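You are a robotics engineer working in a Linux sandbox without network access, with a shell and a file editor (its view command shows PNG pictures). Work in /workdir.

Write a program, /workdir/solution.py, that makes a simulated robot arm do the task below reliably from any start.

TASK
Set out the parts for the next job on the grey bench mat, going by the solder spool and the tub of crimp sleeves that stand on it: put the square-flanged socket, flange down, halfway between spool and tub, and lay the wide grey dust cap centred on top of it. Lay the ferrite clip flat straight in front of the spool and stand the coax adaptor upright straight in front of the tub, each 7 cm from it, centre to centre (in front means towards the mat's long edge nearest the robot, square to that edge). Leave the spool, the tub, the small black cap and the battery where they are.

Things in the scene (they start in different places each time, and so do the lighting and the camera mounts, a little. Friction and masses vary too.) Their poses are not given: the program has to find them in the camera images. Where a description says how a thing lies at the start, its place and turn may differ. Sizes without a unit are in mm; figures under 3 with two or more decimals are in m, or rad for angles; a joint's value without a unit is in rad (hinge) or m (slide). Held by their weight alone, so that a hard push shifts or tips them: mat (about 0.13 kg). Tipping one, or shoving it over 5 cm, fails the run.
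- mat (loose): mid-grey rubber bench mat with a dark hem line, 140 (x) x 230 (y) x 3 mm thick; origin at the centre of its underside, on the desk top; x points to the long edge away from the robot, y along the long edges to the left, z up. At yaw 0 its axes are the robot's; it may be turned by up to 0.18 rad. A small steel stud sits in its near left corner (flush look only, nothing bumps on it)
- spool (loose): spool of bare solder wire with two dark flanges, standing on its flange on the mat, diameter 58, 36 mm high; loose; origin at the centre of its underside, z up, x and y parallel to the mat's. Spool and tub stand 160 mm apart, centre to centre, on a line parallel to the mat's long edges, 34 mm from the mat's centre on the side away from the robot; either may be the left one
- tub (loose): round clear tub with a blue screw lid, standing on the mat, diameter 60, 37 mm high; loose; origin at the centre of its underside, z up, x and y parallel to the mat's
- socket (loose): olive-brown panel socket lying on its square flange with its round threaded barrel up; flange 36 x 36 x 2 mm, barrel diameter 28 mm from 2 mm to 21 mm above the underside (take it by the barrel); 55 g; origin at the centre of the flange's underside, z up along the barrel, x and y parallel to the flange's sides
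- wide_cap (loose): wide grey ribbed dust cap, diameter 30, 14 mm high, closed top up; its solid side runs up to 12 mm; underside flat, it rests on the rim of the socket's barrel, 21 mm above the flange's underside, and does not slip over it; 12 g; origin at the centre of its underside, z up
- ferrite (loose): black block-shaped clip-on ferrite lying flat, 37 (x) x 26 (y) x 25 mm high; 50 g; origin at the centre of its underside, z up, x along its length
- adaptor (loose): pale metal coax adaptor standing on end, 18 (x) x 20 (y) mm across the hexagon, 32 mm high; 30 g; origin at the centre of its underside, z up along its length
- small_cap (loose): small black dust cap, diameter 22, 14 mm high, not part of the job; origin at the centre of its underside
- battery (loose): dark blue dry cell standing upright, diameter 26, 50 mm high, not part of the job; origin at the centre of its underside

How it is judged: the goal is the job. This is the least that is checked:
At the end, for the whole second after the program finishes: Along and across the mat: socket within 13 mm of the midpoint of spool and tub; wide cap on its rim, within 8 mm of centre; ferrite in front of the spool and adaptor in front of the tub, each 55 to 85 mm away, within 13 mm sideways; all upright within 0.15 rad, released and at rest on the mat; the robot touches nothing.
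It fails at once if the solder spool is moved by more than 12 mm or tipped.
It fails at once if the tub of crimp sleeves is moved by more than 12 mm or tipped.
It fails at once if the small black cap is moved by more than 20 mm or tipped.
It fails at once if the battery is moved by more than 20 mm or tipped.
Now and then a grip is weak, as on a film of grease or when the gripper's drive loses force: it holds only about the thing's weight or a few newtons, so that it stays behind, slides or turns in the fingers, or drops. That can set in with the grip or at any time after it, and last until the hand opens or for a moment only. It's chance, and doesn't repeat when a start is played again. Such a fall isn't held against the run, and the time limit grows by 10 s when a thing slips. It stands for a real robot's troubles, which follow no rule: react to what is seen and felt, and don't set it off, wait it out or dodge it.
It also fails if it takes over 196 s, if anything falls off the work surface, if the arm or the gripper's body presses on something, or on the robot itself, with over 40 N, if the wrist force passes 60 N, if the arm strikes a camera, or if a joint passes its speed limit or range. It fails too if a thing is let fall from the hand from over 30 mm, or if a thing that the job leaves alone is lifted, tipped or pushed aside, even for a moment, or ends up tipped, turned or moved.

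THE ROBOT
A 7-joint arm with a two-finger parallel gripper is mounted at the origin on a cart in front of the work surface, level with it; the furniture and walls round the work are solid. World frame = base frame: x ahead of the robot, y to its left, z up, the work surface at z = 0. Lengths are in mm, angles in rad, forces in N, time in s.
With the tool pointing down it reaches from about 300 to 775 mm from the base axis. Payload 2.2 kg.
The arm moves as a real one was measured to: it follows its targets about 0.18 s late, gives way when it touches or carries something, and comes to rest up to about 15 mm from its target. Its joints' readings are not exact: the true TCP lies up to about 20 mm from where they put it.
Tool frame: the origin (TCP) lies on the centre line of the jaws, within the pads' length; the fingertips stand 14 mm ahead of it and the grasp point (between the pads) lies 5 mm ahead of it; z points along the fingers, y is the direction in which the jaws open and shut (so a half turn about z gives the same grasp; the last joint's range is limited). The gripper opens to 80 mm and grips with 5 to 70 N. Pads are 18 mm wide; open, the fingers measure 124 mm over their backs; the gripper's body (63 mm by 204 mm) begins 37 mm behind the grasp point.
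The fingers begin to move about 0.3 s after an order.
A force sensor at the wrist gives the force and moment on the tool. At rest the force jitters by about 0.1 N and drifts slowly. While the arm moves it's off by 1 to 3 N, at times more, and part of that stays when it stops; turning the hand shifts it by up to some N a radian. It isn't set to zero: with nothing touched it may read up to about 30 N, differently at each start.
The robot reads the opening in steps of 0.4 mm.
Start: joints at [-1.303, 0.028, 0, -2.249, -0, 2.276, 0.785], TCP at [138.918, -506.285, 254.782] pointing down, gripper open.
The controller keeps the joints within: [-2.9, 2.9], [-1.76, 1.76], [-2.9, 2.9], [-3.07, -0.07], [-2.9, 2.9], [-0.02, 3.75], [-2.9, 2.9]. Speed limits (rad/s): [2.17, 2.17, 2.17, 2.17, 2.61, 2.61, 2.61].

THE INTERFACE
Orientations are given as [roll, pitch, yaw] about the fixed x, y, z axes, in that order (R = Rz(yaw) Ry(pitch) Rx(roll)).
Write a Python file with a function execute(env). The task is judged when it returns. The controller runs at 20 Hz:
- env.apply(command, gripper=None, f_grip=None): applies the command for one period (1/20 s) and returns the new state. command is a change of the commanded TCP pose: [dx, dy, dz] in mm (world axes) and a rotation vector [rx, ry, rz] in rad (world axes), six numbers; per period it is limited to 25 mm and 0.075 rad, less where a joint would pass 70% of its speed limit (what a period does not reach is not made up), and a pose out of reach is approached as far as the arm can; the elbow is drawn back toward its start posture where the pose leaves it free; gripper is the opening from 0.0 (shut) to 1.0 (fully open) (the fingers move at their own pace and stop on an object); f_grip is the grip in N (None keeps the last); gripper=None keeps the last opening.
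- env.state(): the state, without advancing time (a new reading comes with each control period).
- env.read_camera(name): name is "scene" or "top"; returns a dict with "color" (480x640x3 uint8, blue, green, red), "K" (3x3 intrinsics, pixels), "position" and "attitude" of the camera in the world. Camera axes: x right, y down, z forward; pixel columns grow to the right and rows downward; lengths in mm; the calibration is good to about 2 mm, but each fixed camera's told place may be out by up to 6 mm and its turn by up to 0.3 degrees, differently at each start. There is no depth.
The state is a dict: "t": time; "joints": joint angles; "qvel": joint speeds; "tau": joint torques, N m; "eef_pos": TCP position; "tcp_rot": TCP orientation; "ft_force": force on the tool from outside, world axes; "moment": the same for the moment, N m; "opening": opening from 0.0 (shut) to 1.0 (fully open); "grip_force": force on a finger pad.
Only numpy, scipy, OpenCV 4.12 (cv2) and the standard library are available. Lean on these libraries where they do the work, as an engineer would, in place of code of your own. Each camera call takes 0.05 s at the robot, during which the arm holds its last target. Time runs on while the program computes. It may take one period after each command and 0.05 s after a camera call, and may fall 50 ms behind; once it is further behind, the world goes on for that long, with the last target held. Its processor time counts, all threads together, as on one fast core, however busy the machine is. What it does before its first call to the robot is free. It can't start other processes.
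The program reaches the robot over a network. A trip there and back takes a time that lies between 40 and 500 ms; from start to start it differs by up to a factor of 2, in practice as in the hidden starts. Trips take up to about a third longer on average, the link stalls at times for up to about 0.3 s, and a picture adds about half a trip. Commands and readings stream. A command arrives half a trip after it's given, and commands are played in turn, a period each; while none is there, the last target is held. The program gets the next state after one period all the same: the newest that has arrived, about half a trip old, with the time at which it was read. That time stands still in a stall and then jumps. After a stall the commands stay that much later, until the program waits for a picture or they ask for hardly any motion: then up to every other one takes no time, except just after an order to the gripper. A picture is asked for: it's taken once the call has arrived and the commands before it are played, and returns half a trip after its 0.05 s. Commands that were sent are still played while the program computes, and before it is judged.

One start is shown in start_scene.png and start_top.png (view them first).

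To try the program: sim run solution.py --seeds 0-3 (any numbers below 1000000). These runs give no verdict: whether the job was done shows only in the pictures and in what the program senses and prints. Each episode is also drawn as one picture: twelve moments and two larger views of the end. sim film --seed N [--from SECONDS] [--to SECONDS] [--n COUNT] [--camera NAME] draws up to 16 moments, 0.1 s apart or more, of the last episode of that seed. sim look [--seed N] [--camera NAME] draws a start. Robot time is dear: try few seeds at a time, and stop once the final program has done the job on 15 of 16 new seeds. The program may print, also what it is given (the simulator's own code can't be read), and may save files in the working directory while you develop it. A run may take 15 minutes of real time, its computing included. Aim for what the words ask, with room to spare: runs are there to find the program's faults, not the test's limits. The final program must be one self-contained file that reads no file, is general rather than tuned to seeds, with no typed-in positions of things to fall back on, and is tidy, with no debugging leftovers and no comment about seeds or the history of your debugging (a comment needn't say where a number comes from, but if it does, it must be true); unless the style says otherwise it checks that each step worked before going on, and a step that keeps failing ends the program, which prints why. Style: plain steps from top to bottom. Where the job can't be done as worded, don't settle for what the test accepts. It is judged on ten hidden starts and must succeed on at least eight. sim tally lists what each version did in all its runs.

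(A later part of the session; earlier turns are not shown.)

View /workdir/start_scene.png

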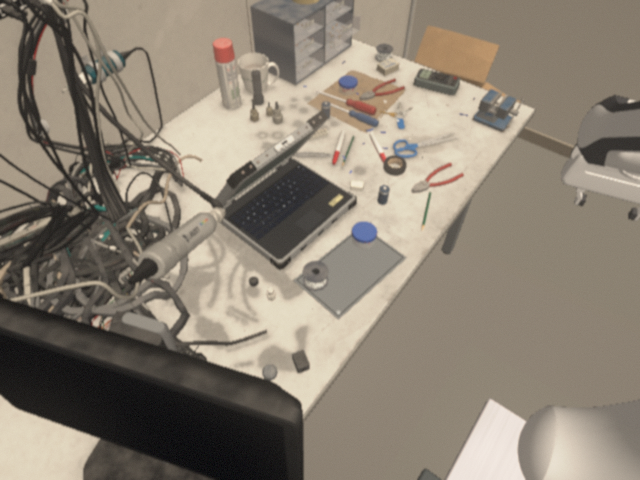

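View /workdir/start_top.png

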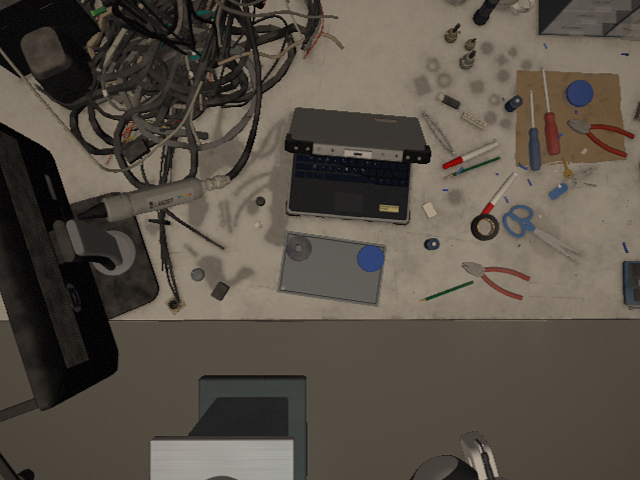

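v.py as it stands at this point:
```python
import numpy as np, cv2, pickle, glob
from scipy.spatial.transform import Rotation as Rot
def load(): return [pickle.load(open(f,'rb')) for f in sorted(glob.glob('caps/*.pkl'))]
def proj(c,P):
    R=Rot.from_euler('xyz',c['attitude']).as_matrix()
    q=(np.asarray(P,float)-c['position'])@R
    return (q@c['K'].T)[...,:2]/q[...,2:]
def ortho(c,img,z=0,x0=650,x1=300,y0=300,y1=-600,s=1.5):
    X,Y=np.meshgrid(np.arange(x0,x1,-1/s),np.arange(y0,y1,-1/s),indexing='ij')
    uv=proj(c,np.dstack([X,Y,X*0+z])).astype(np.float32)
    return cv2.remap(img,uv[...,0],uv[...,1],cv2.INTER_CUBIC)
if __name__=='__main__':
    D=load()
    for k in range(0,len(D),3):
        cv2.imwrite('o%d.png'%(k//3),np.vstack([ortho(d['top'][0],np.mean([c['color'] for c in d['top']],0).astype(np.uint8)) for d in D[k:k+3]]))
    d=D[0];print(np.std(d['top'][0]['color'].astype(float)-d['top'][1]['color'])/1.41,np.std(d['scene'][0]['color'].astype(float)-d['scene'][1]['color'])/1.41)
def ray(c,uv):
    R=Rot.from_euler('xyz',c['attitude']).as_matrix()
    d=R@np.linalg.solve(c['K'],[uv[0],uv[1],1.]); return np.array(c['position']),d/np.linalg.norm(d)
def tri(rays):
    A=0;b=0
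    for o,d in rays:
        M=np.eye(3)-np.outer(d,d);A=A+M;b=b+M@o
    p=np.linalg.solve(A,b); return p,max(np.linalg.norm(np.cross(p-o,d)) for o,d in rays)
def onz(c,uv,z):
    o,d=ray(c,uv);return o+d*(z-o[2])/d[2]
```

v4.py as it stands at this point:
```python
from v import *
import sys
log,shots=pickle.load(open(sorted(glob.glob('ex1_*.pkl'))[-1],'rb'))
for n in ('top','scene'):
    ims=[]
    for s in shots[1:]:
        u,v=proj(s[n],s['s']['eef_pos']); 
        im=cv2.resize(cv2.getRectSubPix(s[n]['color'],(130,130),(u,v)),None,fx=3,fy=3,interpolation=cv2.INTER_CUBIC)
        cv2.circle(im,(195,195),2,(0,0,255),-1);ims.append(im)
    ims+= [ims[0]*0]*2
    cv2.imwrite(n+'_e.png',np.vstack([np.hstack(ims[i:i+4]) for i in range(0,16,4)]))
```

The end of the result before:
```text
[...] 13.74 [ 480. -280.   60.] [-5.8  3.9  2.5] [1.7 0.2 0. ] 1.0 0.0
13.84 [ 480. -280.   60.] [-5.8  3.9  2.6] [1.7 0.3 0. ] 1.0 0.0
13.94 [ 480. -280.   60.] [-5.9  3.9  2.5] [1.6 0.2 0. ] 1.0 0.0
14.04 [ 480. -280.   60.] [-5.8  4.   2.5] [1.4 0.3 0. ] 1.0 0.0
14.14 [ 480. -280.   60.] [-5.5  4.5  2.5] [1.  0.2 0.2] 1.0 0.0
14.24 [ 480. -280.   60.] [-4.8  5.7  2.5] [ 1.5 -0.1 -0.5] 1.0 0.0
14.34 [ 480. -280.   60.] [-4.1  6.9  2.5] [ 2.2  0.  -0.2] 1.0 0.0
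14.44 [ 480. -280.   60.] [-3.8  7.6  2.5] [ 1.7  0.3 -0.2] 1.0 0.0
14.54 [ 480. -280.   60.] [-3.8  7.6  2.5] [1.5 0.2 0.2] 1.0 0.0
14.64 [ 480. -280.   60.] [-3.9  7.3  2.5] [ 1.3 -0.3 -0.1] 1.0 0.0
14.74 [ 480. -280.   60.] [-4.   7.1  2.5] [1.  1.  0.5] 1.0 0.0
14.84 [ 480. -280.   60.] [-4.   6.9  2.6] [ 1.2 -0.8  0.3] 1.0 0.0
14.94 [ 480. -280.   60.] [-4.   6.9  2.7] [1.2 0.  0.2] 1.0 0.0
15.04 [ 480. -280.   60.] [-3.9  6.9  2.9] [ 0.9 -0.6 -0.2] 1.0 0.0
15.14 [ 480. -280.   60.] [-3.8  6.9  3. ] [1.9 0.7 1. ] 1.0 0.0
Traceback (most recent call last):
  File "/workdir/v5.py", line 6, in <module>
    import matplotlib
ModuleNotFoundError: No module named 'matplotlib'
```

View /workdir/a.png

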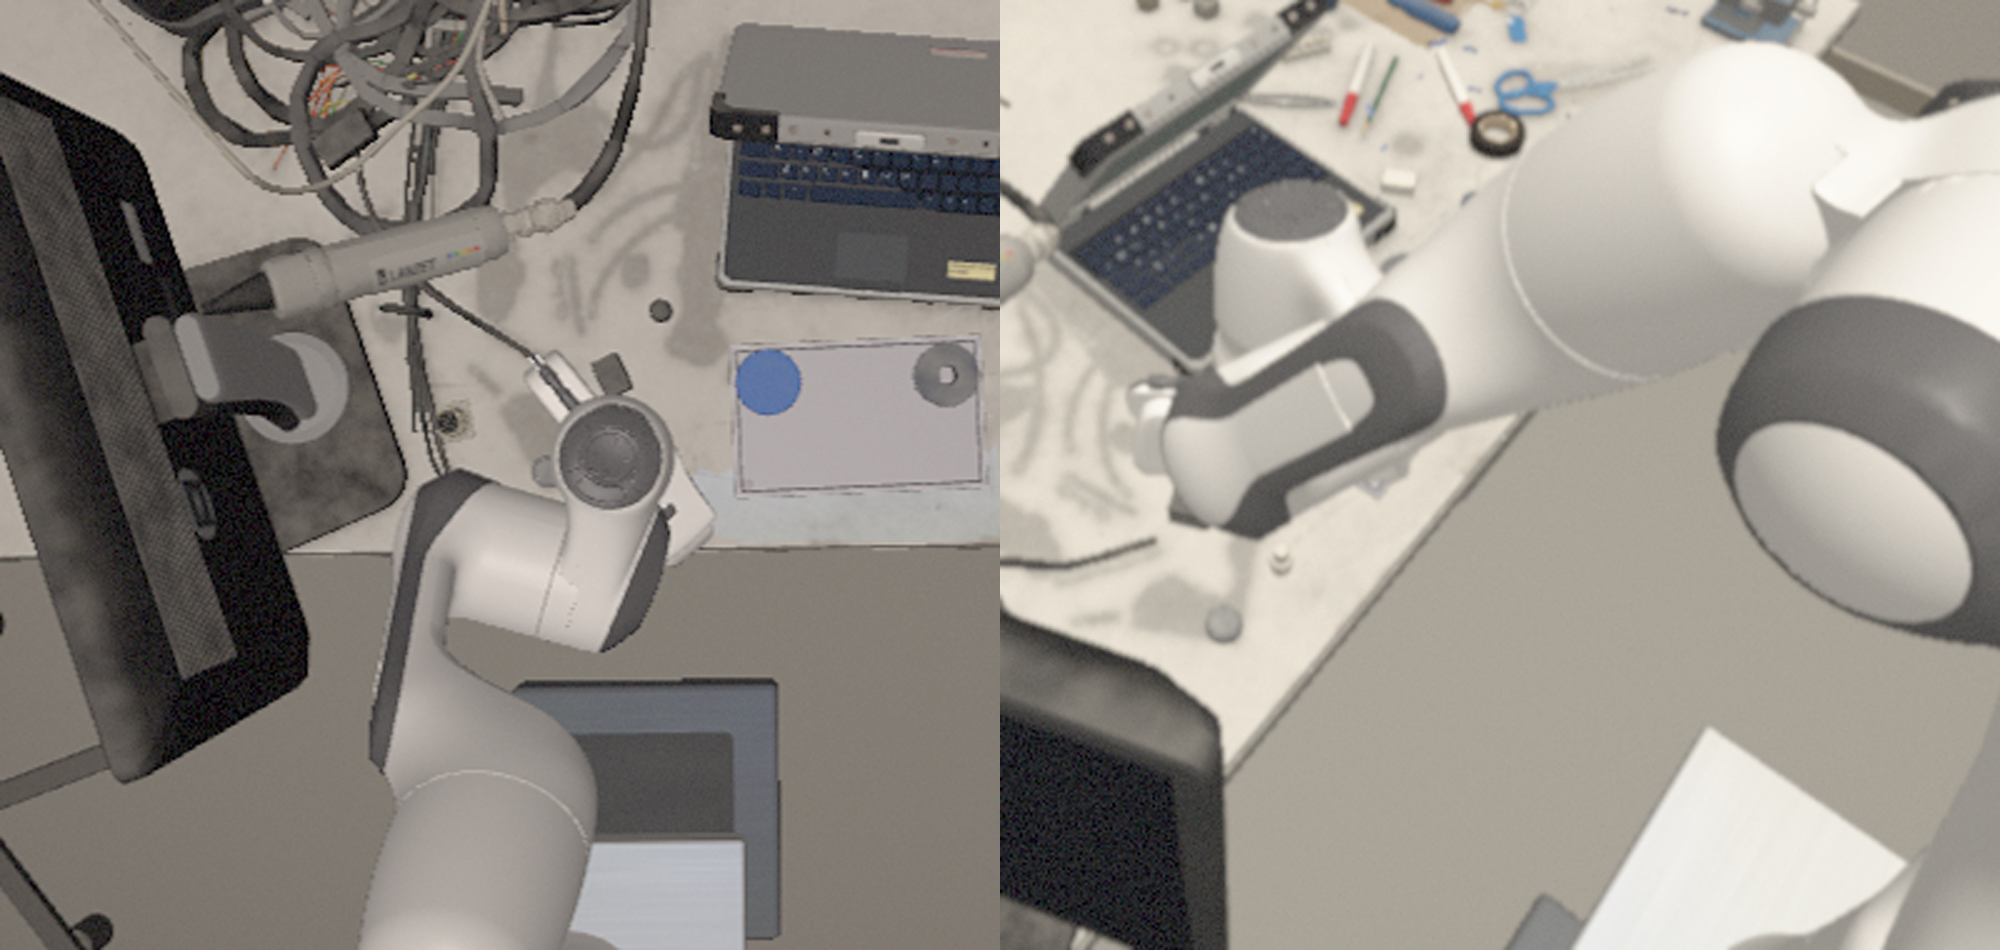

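```bash
cd /workdir; cat > ex2.py <<'E'
import numpy as np, cv2, pickle, os, time
from scipy.spatial.transform import Rotation as Rot
np.set_printoptions(suppress=True,linewidth=200)
def down(yaw,tilt=0): return Rot.from_euler('xyz',[np.pi,-tilt,yaw])
def execute(env):
    log=[];shots=[];touch=[]
    s=env.state(); T={'p':np.array(s['eef_pos']),'R':Rot.from_euler('xyz',s['tcp_rot'])}
    G=dict(T)
    def step(d=np.zeros(6),**k):
        s=env.apply(d,**k); T['p']=T['p']+d[:3]; T['R']=Rot.from_rotvec(d[3:])*T['R']
        log.append(dict(s,cp=T['p'],cr=T['R'].as_rotvec(),gp=G['p'])); return s
    def move(p,R,v=250,w=0.7):
        dp=np.array(p)-G['p']; dr=(R*G['R'].inv()).as_rotvec(); G.update(p=np.array(p,float),R=R)
        n=int(max(np.linalg.norm(dp)/v,np.linalg.norm(dr)/w,.3)*20*1.5)+1
        u=np.linspace(0,1,n+1); u=np.diff(u*u*(3-2*u))
        for a in u: step(np.r_[dp,dr]*a)
    def wait(t,**k):
        for _ in range(int(t*20)): s=step(**k)
        return s
    def settle(n):
        for i in range(n+1):
            s=wait(.8); e=np.r_[G['p']-s['eef_pos'],(G['R']*Rot.from_euler('xyz',s['tcp_rot']).inv()).as_rotvec()]
            print('   ',e[:3].round(1),e[3:].round(3))
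            if i<n: step(e/2);step(e/2)
        print(G['p'],s['joints'].round(2))
    def shot(tag):
        shots.append(dict(tag=tag,top=env.read_camera('top'),s=step()))
    def tch():
        f0=step()['ft_force'];n=len(log)
        for i in range(100):
            s=step(np.array([0,0,-.75,0,0,0])); G['p']=G['p']-[0,0,.75]
            if s['ft_force'][2]-f0[2]>4: break
        s2=wait(.7); touch.append((s,s2,n,len(log))); print('touch',s['eef_pos'],s2['eef_pos'],s2['ft_force']-f0,G['p'])
    shot('start'); step(gripper=0,f_grip=20)
    move((450,-280,120),down(0.5))
    for p,R,k in [((480,-280,80),down(0.3,0.7),'s'),((480,-280,80),down(1.2,0.8),'s'),((480,-280,45),down(1.2),'t'),((480,-280,90),down(1.2),''),((480,-280,90),down(1.2,.8),'s'),((570,-110,90),down(1.2,0.85),'s'),((460,-110,90),down(1.2,0.85),'s'),((460,60,90),down(1.4,0.95),'s'),((510,30,90),down(1.57,0.25),'d'),((510,30,45),down(1.57,0.25),'t'),((510,30,90),down(1.57,0.25),''),((510,-50,90),down(1.57,0),'d'),((510,-50,90),down(0,0),'d')]:
        move(p,R)
        if k in('s','d'): settle(0 if k=='s' else 2);wait(.3);shot(k)
        if k=='t': settle(3);shot('d');tch()
    pickle.dump((log,shots,touch),open("ex2_%d.pkl"%time.time_ns(),"wb"))
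E
sim run ex2.py --seeds 4-5; cat > v4.py <<'E'
from v import *
import sys
ims=[]
for f in sorted(glob.glob('ex2_*.pkl')):
  log,shots,touch=pickle.load(open(f,'rb'))
  for s in shots[1:]:
        if s['tag']!='s':continue
        u,v=proj(s['top'],s['s']['eef_pos']); 
        im=cv2.resize(cv2.getRectSubPix(s['top']['color'],(50,50),(u,v)),None,fx=6,fy=6,interpolation=cv2.INTER_CUBIC)
        cv2.circle(im,(150,150),2,(0,0,255),-1);ims.append(im)
cv2.imwrite('a.png',np.vstack([np.hstack(ims[i:i+6]) for i in range(0,len(ims),6)]))
E
python3 v4.py
```

View /workdir/a.png

```text
seed 4: ran (56.64 s)
  peaks (forces smoothed over 0.04 s; joint_speed as a share of its limit): {'wrist_N': 8.58, 'joint_speed': 0.46}
  printed:
        [-0.8 -0.8  0.1] [ 0.007 -0.014 -0.007]
    [ 480. -280.   80.] [-1.59  0.78  1.01 -2.36  0.62  3.18 -0.99]
        [ 0.9 -5.1  4. ] [ 0.009 -0.014  0.013]
    [ 480. -280.   80.] [-1.49  0.82  0.82 -2.02  0.2   2.3  -1.32]
        [-6.1  0.8  4.7] [-0.016  0.    -0.008]
        [ 0.2  0.7 -0.3] [ 0.006 -0.003 -0.006]
        [0.8 0.9 0.2] [ 0.009 -0.005 -0.004]
        [ 0.3 -0.   0.2] [ 0.003 -0.002  0.013]
    [ 480. -280.   45.] [-0.57  0.53  0.04 -2.18 -0.06  2.71 -0.89]
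    touch [ 474.93909619 -275.70446761   25.26358945] [ 474.98226785 -275.67942897   25.23837842] [-2.30361786  1.56469863  6.27206332] [ 480.   -280.      9.75]
        [ 9.9 -5.7 -4.2] [ 0.03  -0.043  0.019]
    [ 480. -280.   90.] [-1.03  0.56  0.34 -2.03  0.64  2.15 -1.57]
        [ 5.1 -3.4 -6.9] [ 0.01  -0.001 -0.01 ]
    [ 570. -110.   90.] [-0.85  0.6   0.51 -2.07  0.85  2.35 -1.53]
        [-0.8 -1.   0.2] [ 0.003 -0.028  0.019]
    [ 460. -110.   90.] [-0.95  0.41  0.49 -2.36  0.98  2.34 -1.7 ]
        [ 1.1 -2.7 -2.3] [-0.004 -0.03   0.013]
    [460.  60.  90.] [-0.68  0.4   0.56 -2.43  1.2   2.33 -1.8 ]
        [ 8.7 -3.8 -0.8] [-0.016  0.001  0.012]
        [ 1.   0.6 -5.1] [0.006 0.013 0.003]
        [ 0.4 -0.1 -0.4] [0.004 0.006 0.001]
    [510.  30.  90.] [-0.16  0.34  0.19 -2.35  0.4   2.66 -1.13]
        [ 1.1  0.5 -0.2] [ 0.008 -0.017  0.017]
        [-1.8 -2.3 -2.2] [ 0.004 -0.005  0.014]
        [-1.4  0.3  0.4] [-0.001 -0.     0.001]
        [-1.8 -0.3 -0.1] [-0.002  0.002 -0.004]
    [510.  30.  45.] [-0.21  0.47  0.23 -2.31  0.39  2.75 -1.15]
    touch [510.10471327  30.74788187  33.34786762] [510.40789495  31.7282263   33.00427543] [-1.50496531  1.11139128  8.05927098] [510.  30.  21.]
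        [-7.4  0.5  8.2] [-0.02  -0.003 -0.034]
        [-2.3  0.5 -0.6] [ 0.002  0.002 -0.   ]
        [0.3 0.8 0.8] [ 0.002 -0.002  0.001]
    [510. -50.  90.] [-0.1   0.34 -0.   -2.35 -0.    2.69 -0.88]
        [ 1.8  2.6 -0.4] [ 0.014 -0.01  -0.01 ]
        [ 2.  -0.7  0.7] [-0.002 -0.01   0.   ]
        [ 1.4 -1.2  0.7] [-0.01  -0.007  0.007]
    [510. -50.  90.] [-0.01  0.34 -0.08 -2.35  0.08  2.68  0.63]
seed 5: ran (57.87 s)
  peaks (forces smoothed over 0.04 s; joint_speed as a share of its limit): {'wrist_N': 10.99, 'joint_speed': 0.46}
  printed:
        [-0.7 -0.8  0.2] [ 0.006 -0.014 -0.006]
    [ 480. -280.   80.] [-1.59  0.78  1.01 -2.36  0.62  3.18 -0.99]
        [ 1.  -5.   3.7] [ 0.009 -0.014  0.013]
    [ 480. -280.   80.] [-1.49  0.82  0.82 -2.02  0.2   2.3  -1.32]
        [-6.2  0.7  4.7] [-0.016  0.    -0.008]
        [ 0.1  0.8 -0.3] [ 0.006 -0.003 -0.006]
        [0.9 0.9 0.2] [ 0.009 -0.005 -0.005]
        [0.4 0.  0.3] [ 0.003 -0.002  0.013]
    [ 480. -280.   45.] [-0.57  0.53  0.04 -2.18 -0.06  2.71 -0.89]
    touch [ 474.94822539 -275.71252654   25.28734878] [ 475.19140901 -275.91632192   25.27350058] [-1.45560523  0.76080999  5.30123144] [ 480.   -280.      9.75]
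        [ 9.9 -5.6 -4.2] [ 0.03  -0.043  0.019]
    [ 480. -280.   90.] [-1.03  0.56  0.34 -2.03  0.64  2.15 -1.57]
        [ 5.  -3.5 -6.9] [ 0.01  -0.001 -0.01 ]
    [ 570. -110.   90.] [-0.85  0.6   0.51 -2.07  0.85  2.35 -1.53]
        [-0.9 -1.1  0.1] [ 0.003 -0.028  0.019]
    [ 460. -110.   90.] [-0.95  0.41  0.49 -2.36  0.98  2.34 -1.7 ]
        [ 1.1 -2.9 -2.5] [-0.004 -0.031  0.013]
    [460.  60.  90.] [-0.68  0.4   0.56 -2.43  1.2   2.33 -1.8 ]
        [ 8.7 -3.9 -0.8] [-0.016  0.001  0.012]
        [ 1.1  0.6 -5.1] [0.006 0.013 0.003]
        [ 0.3 -0.  -0.4] [0.004 0.006 0.001]
    [510.  30.  90.] [-0.16  0.34  0.19 -2.35  0.4   2.66 -1.13]
        [ 1.1  0.5 -0.1] [ 0.008 -0.018  0.017]
        [-1.9 -2.4 -2.2] [ 0.004 -0.004  0.013]
        [-1.4  0.3  0.3] [-0.001 -0.     0.001]
        [-1.8 -0.4 -0.1] [-0.002  0.002 -0.004]
    [510.  30.  45.] [-0.21  0.47  0.23 -2.31  0.39  2.75 -1.15]
    touch [506.5959389   29.73551561  21.51256188] [506.635951    29.70108558  21.26989224] [-4.39683367 -0.76614308  9.12411774] [510.  30.   9.]
        [-7.   0.5  8.3] [-0.02  -0.003 -0.035]
        [-2.7  0.4 -0.7] [ 0.002  0.003 -0.   ]
        [0.4 0.7 0.9] [ 0.002 -0.002  0.001]
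    [510. -50.  90.] [-0.1   0.34  0.   -2.35 -0.01  2.69 -0.88]
        [ 2.   2.8 -0.3] [ 0.014 -0.01  -0.01 ]
        [ 2.1 -0.8  0.8] [-0.002 -0.01   0.   ]
        [ 1.4 -1.1  0.5] [-0.01  -0.006  0.006]
    [510. -50.  90.] [-0.01  0.34 -0.08 -2.35  0.08  2.68  0.63]
seed 4 drawn, picture: /workdir/pics/film_13_4.png
seed 5 drawn, picture: /workdir/pics/film_13_5.png
2 run
```

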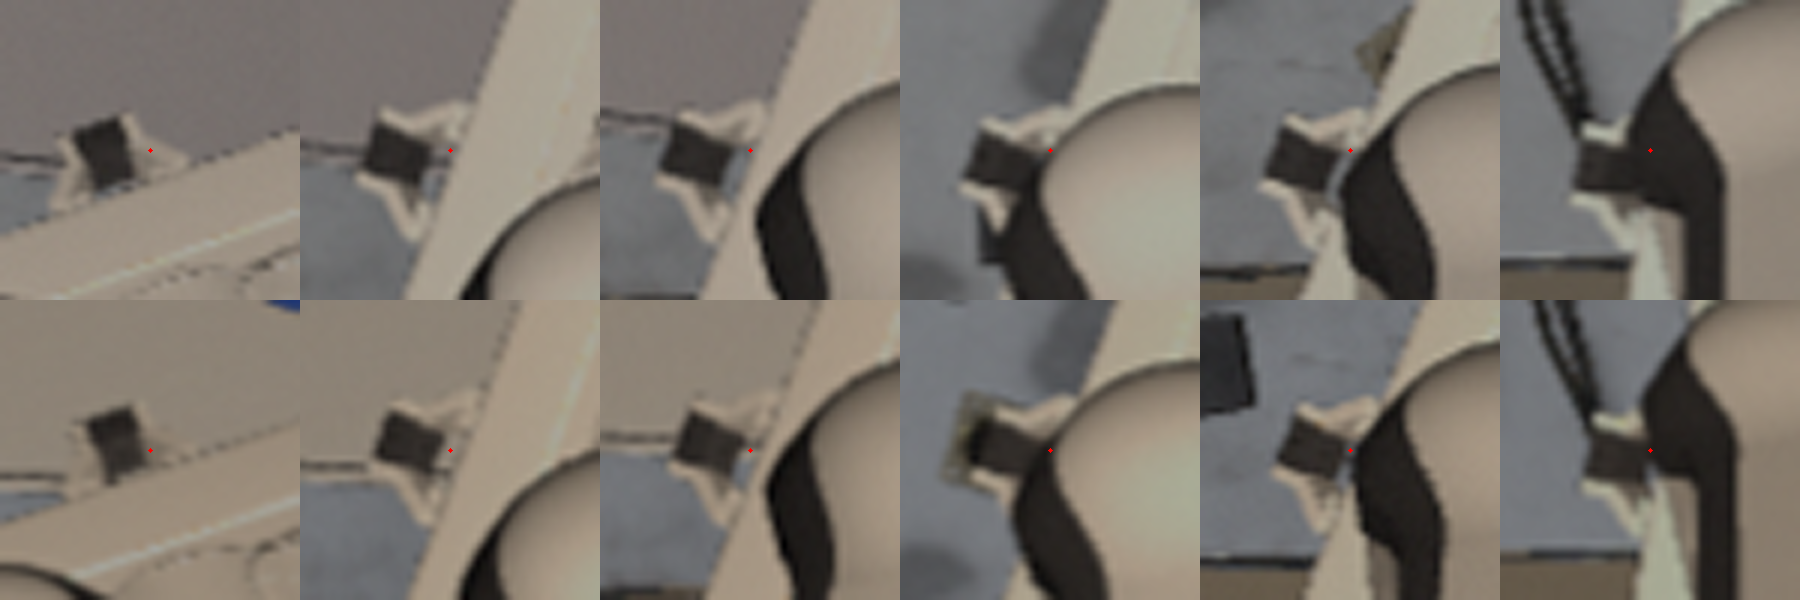

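```bash
cd /workdir; cat > v6.py <<'E'
from v import *
np.set_printoptions(suppress=True,linewidth=200)
import itertools
def fk(q):
    a=[0,0,0,82.5,-82.5,0,88];d=[333,0,316,0,384,0,0];al=np.array([0,-1,1,1,-1,1,1])*np.pi/2
    T=np.eye(4);F=[]
    for i in range(7):
        A=np.eye(4);A[:3,:3]=Rot.from_euler('XZ',[al[i],q[i]]).as_matrix();A[:3,3]=[a[i],-np.sin(al[i])*d[i],np.cos(al[i])*d[i]]
        T=T@A;F.append(T)
    return F
def pad(c,s):
    R=Rot.from_euler('xyz',s['tcp_rot']).as_matrix();p=s['eef_pos']
    box=np.array(list(itertools.product((-9,9),(-7.5,7.5),(-4,14))))@R.T+p
    ctr=box.mean(0);u=proj(c,ctr);S=8;N=41
    g=cv2.cvtColor(c['color'],cv2.COLOR_BGR2GRAY).astype(np.float32)
    pa=cv2.warpAffine(g,np.array([[1/S,0,u[0]-N*S/2/S],[0,1/S,u[1]-N*S/2/S]]),(N*S,N*S),flags=cv2.INTER_LINEAR|cv2.WARP_INVERSE_MAP)
    pts=(proj(c,box)-u)*S+64
    m=np.zeros((129,129),np.uint8);cv2.fillConvexPoly(m,cv2.convexHull(np.round(pts).astype(np.int32)),1)
    ring=cv2.dilate(m,cv2.getStructuringElement(cv2.MORPH_ELLIPSE,(21,21)))-m
    k=ring/ring.sum()-m/m.sum()
    r=cv2.filter2D(np.minimum(pa,90),-1,k.astype(np.float32));_,mx,_,l=cv2.minMaxLoc(r)
    return onz(c,u+(np.array(l)-N*S/2)/S,ctr[2]-8)-ctr,mx
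if __name__=='__main__':
  for f in sorted(glob.glob('ex2_*.pkl')):
    log,shots,touch=pickle.load(open(f,'rb'));print(f)
    for s in shots:
        T=fk(s['s']['joints'])[-1]
        if s['tag']=='s':
            e,m=pad(s['top'],s['s']);print(s['s']['eef_pos'].round(),e.round(1),round(m),(T[:3,:3].T@(s['s']['eef_pos']-T[:3,3])).round(1))
    for s,s2,a,b in touch:
        for l in log[a:b]: print('  ',round(l['t'],2),(l['eef_pos']).round(1),(l['cp']-log[a]['cp'])[2],(l['ft_force']-log[a]['ft_force']).round(1))
        break
E
python3 v6.py
```

```text
ex2_1799218262635431797.pkl
[ 483. -280.   81.] [-3.8 14.6 -8. ] 35 [  0.   -0.  205.6]
[ 480. -276.   75.] [-3.6 14.9 -8. ] 35 [  0.    0.  205.6]
[ 470. -274.   94.] [-3.6 15.5 -8. ] 35 [  0.    0.  205.6]
[ 565. -108.   97.] [-6.8 12.4 -8. ] 37 [  0.   -0.  205.6]
[ 460. -109.   89.] [-5.5 15.3 -8. ] 36 [  0.   -0.  205.6]
[458.  63.  88.] [-8.6 11.1 -8. ] 26 [  0.   -0.  205.6]
   17.07 [ 480.1 -279.2   44.7] 0.0 [0. 0. 0.]
   17.12 [ 480.2 -279.2   44.8] -0.75 [-0.2 -0.1  0.1]
   17.17 [ 480.2 -279.2   44.8] -1.5 [-0.1 -0.   0.1]
   17.22 [ 480.1 -279.2   44.7] -2.25 [-0.1 -0.1  0.1]
   17.27 [ 480.1 -279.2   44.7] -3.0 [-0.1 -0.2 -0. ]
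   17.32 [ 480.1 -279.2   44.8] -3.75 [-0.1 -0.1  0.2]
   17.37 [ 480.1 -279.2   44.7] -4.5 [-0.1 -0.   0. ]
   17.42 [ 480.1 -279.2   44.8] -5.25 [ 0.  -0.1  0.1]
   17.47 [ 480.1 -279.2   44.7] -6.0 [ 0.1 -0.1  0.1]
   17.52 [ 480.1 -279.2   44.7] -6.75 [0.1 0.1 0.1]
   17.57 [ 480.  -279.2   44.7] -7.5 [0.  0.2 0.2]
   17.62 [ 479.9 -279.1   44.5] -8.25 [ 0.3 -0.   0.2]
   17.67 [ 479.7 -278.9   44.3] -9.0 [ 0.5  0.2 -0. ]
   17.72 [ 479.5 -278.8   44.1] -9.75 [0.5 0.3 0.1]
   17.77 [ 479.3 -278.6   43.9] -10.5 [0.7 0.1 0. ]
   17.82 [ 479.1 -278.6   43.8] -11.25 [0.3 0.  0.2]
   17.87 [ 478.9 -278.4   43.5] -12.0 [0.2 0.2 0.2]
   17.92 [ 478.7 -278.3   43.4] -12.75 [0.2 0.2 0.1]
   17.97 [ 478.5 -278.2   43.2] -13.5 [0.2 0.2 0.3]
   18.02 [ 478.3 -278.    43. ] -14.25 [0.3 0.2 0.1]
   18.07 [ 478.1 -277.9   42.8] -15.0 [ 0.2 -0.   0.3]
   18.12 [ 477.9 -277.8   42.6] -15.75 [ 0.9 -0.   0.3]
   18.17 [ 477.8 -277.7   42.2] -16.5 [ 0.6 -0.2  0.2]
   18.22 [ 477.7 -277.6   41.8] -17.25 [ 0.3 -0.5 -0.1]
   18.27 [ 477.6 -277.6   41.2] -18.0 [ 0.3 -0.4 -0.2]
   18.32 [ 477.5 -277.5   40.5] -18.75 [ 0.2 -0.4 -0.4]
   18.37 [ 477.3 -277.4   39.7] -19.5 [ 0.6 -0.4 -0.3]
   18.42 [ 477.2 -277.3   38.9] -20.25 [ 0.1 -0.6  0.3]
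   18.47 [ 477.1 -277.2   38.1] -21.0 [-0.1  0.2  0.1]
   18.52 [ 477.  -277.1   37.3] -21.75 [ 0.  -0.3  0.1]
   18.57 [ 476.8 -277.    36.5] -22.5 [-0.4 -0.  -0. ]
   18.62 [ 476.7 -276.9   35.7] -23.25 [-0.   0.1 -0.1]
   18.67 [ 476.5 -276.8   34.9] -24.0 [-0.3  0.3  0.1]
   18.72 [ 476.4 -276.7   34.1] -24.75 [-0.1  0.1 -0.1]
   18.77 [ 476.3 -276.7   33.4] -25.5 [-0.   0.2  0.4]
   18.82 [ 476.2 -276.6   32.7] -26.25 [-0.1  0.3 -0.2]
   18.87 [ 476.1 -276.5   32. ] -27.0 [ 0.1 -0.   0.3]
   18.92 [ 475.9 -276.4   31.3] -27.75 [-0.1 -0.1  0.2]
   18.97 [ 475.8 -276.3   30.5] -28.5 [ 0.3 -0.2  0.4]
   19.02 [ 475.7 -276.2   29.8] -29.25 [ 0.3 -0.   0.2]
   19.07 [ 475.6 -276.1   29.1] -30.0 [ 0.1 -0.   0.1]
   19.12 [ 475.4 -276.    28.3] -30.75 [-0.2 -0.2 -0.5]
   19.17 [ 475.3 -275.9   27.6] -31.5 [ 0.4  0.1 -0. ]
   19.22 [ 475.2 -275.9   26.9] -32.25 [-0.   0.   0.1]
   19.27 [ 475.  -275.8   26.1] -33.0 [ 0.1 -0.2 -0.2]
   19.32 [ 474.9 -275.7   25.4] -33.75 [ 0.6 -0.1  0.8]
   19.37 [ 474.9 -275.7   25.3] -34.5 [-0.8  0.4  4. ]
   19.42 [ 475.  -275.8   25.3] -34.5 [-1.8  1.   4.2]
   19.47 [ 475.  -275.7   25.3] -34.5 [-1.7  1.   4.4]
   19.52 [ 475.  -275.7   25.3] -34.5 [-1.6  1.1  4.5]
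   19.57 [ 475.  -275.7   25.3] -34.5 [-1.7  1.1  4.6]
   19.62 [ 475.  -275.7   25.3] -34.5 [-1.7  1.2  4.7]
   19.67 [ 475.  -275.8   25.3] -34.5 [-1.8  1.2  5.3]
   19.72 [ 475.  -275.7   25.3] -34.5 [-2.1  1.3  5.8]
   19.77 [ 475.  -275.7   25.3] -34.5 [-2.3  1.5  5.9]
   19.82 [ 475.  -275.7   25.2] -34.5 [-2.2  1.5  6. ]
   19.87 [ 475.  -275.7   25.3] -34.5 [-2.2  1.4  6. ]
   19.92 [ 475.  -275.7   25.3] -34.5 [-2.3  1.5  6.2]
   19.97 [ 475.  -275.7   25.3] -34.5 [-2.3  1.6  6.2]
   20.02 [ 475.  -275.7   25.3] -34.5 [-2.2  1.5  6.1]
   20.07 [ 475.  -275.7   25.2] -34.5 [-2.3  1.5  6.3]
ex2_1799218263734700453.pkl
[ 483. -280.   81.] [-0.8 10.  -8. ] 34 [  0.   -0.  205.6]
[ 480. -276.   75.] [ 0.3 10.3 -8. ] 33 [  0.   -0.  205.6]
[ 470. -274.   94.] [-0.3 10.4 -8. ] 33 [  0.   -0.  205.6]
[ 565. -108.   97.] [ 0.9 18.2 -8. ] 28 [  0.   -0.  205.6]
[ 460. -109.   89.] [-1.5 12.  -8. ] 32 [  0.   -0.  205.6]
[458.  63.  88.] [-4.  10.4 -8. ] 25 [  0.   -0.  205.6]
   17.16 [ 480.2 -279.2   44.8] 0.0 [0. 0. 0.]
   17.21 [ 480.1 -279.2   44.7] -0.75 [-0.1  0.1 -0.2]
   17.26 [ 480.2 -279.2   44.8] -1.5 [ 0.   0.1 -0.1]
   17.31 [ 480.1 -279.2   44.7] -2.25 [ 0.1 -0.  -0.2]
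   17.36 [ 480.1 -279.2   44.7] -3.0 [-0.   0.1 -0.1]
   17.41 [ 480.1 -279.2   44.7] -3.75 [-0.   0.1 -0.1]
   17.46 [ 480.1 -279.2   44.7] -4.5 [-0.1  0.1 -0.2]
   17.5 [ 480.1 -279.2   44.8] -5.25 [-0.1  0.1 -0.1]
   17.56 [ 480.1 -279.2   44.7] -6.0 [-0.1  0.  -0.1]
   17.61 [ 480.1 -279.2   44.7] -6.75 [-0.1  0.1 -0.3]
   17.66 [ 480.  -279.2   44.6] -7.5 [-0.2 -0.  -0.4]
   17.71 [ 479.9 -279.1   44.5] -8.25 [-0.1  0.1 -0.6]
   17.76 [ 479.8 -279.    44.4] -9.0 [ 0.1  0.2 -0.8]
   17.81 [ 479.6 -278.8   44.2] -9.75 [-0.3  0.1 -0.6]
   17.86 [ 479.4 -278.7   44. ] -10.5 [-0.1 -0.2 -1.1]
   17.91 [ 479.2 -278.6   43.8] -11.25 [ 0.3 -0.1 -0.6]
   17.96 [ 479.  -278.4   43.6] -12.0 [ 0.1  0.2 -0.8]
   18.01 [ 478.8 -278.3   43.4] -12.75 [ 0.4  0.2 -0.5]
   18.06 [ 478.5 -278.2   43.2] -13.5 [ 0.3  0.1 -0.4]
   18.11 [ 478.3 -278.1   43. ] -14.25 [ 0.4 -0.  -0.5]
   18.16 [ 478.2 -277.9   42.9] -15.0 [-0.1 -0.2 -0.2]
   18.21 [ 478.  -277.8   42.6] -15.75 [-0.4 -0.2 -0.2]
   18.26 [ 477.8 -277.7   42.3] -16.5 [-0.1  0.1 -0.3]
   18.31 [ 477.7 -277.6   41.9] -17.25 [-0.3  0.4 -0.2]
   18.36 [ 477.6 -277.6   41.4] -18.0 [-0.2  0.6 -0.2]
   18.41 [ 477.5 -277.5   40.8] -18.75 [0.  0.2 0.1]
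   18.46 [ 477.4 -277.4   40.1] -19.5 [ 0.5  0.3 -0.2]
   18.51 [ 477.3 -277.3   39.2] -20.25 [ 0.4 -0.5 -0.5]
   18.56 [ 477.1 -277.2   38.4] -21.0 [ 0.5  0.2 -0.5]
   18.61 [ 477.  -277.1   37.6] -21.75 [0.2 0.3 0.1]
   18.66 [ 476.8 -277.1   36.8] -22.5 [-0.1 -0.1 -0.6]
   18.71 [ 476.7 -276.9   36. ] -23.25 [ 0.4  0.5 -0.3]
   18.76 [ 476.6 -276.9   35.2] -24.0 [ 0.3 -0.2 -0.3]
   18.81 [ 476.5 -276.8   34.4] -24.75 [ 0.3  0.  -0.3]
   18.86 [ 476.3 -276.7   33.7] -25.5 [-0.   0.3 -0.3]
   18.91 [ 476.2 -276.6   33. ] -26.25 [-0.   0.5  0.1]
   18.96 [ 476.1 -276.6   32.2] -27.0 [ 0.1  0.6 -0.1]
   19.01 [ 476.  -276.4   31.5] -27.75 [-0.2  0.4 -0.3]
   19.06 [ 475.9 -276.3   30.8] -28.5 [-0.2  0.3 -0.2]
   19.11 [ 475.7 -276.3   30.1] -29.25 [ 0.2  0.1 -0.6]
   19.16 [ 475.6 -276.2   29.4] -30.0 [-0.3  0.2 -0.2]
   19.21 [ 475.4 -276.1   28.6] -30.75 [-0.1  0.4 -0.2]
   19.26 [ 475.3 -276.    27.9] -31.5 [0.2 0.1 0.1]
   19.31 [ 475.2 -275.9   27.2] -32.25 [ 0.4  0.1 -0.2]
   19.36 [ 475.  -275.8   26.4] -33.0 [ 0.5  0.7 -0.4]
   19.41 [ 474.9 -275.7   25.7] -33.75 [0.2 0.2 0.1]
   19.46 [ 474.9 -275.7   25.3] -34.5 [-1.9  1.1  4.5]
   19.51 [ 475.  -275.8   25.3] -34.5 [-1.3  0.7  3.3]
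   19.56 [ 475.  -275.7   25.3] -34.5 [-0.6  0.4  2.9]
   19.61 [ 475.  -275.8   25.3] -34.5 [-0.7  0.4  3. ]
   19.66 [ 475.  -275.8   25.3] -34.5 [-0.8  0.7  3.6]
   19.71 [ 475.  -275.8   25.3] -34.5 [-1.   0.7  4. ]
   19.76 [ 475.  -275.8   25.3] -34.5 [-1.3  0.9  4.7]
   19.81 [ 475.  -275.8   25.3] -34.5 [-1.5  1.   5.2]
   19.86 [ 475.  -275.8   25.2] -34.5 [-1.7  1.   5.6]
   19.91 [ 475.  -275.8   25.3] -34.5 [-1.3  0.8  5.2]
   19.96 [ 475.1 -275.8   25.2] -34.5 [-1.6  0.7  5.2]
   20.01 [ 475.2 -275.9   25.3] -34.5 [-1.5  0.6  5.2]
   20.06 [ 475.2 -275.8   25.2] -34.5 [-1.6  0.8  5.1]
   20.11 [ 475.2 -275.9   25.3] -34.5 [-1.6  0.7  5.2]
   20.16 [ 475.2 -275.9   25.3] -34.5 [-1.6  0.8  5.2]
```

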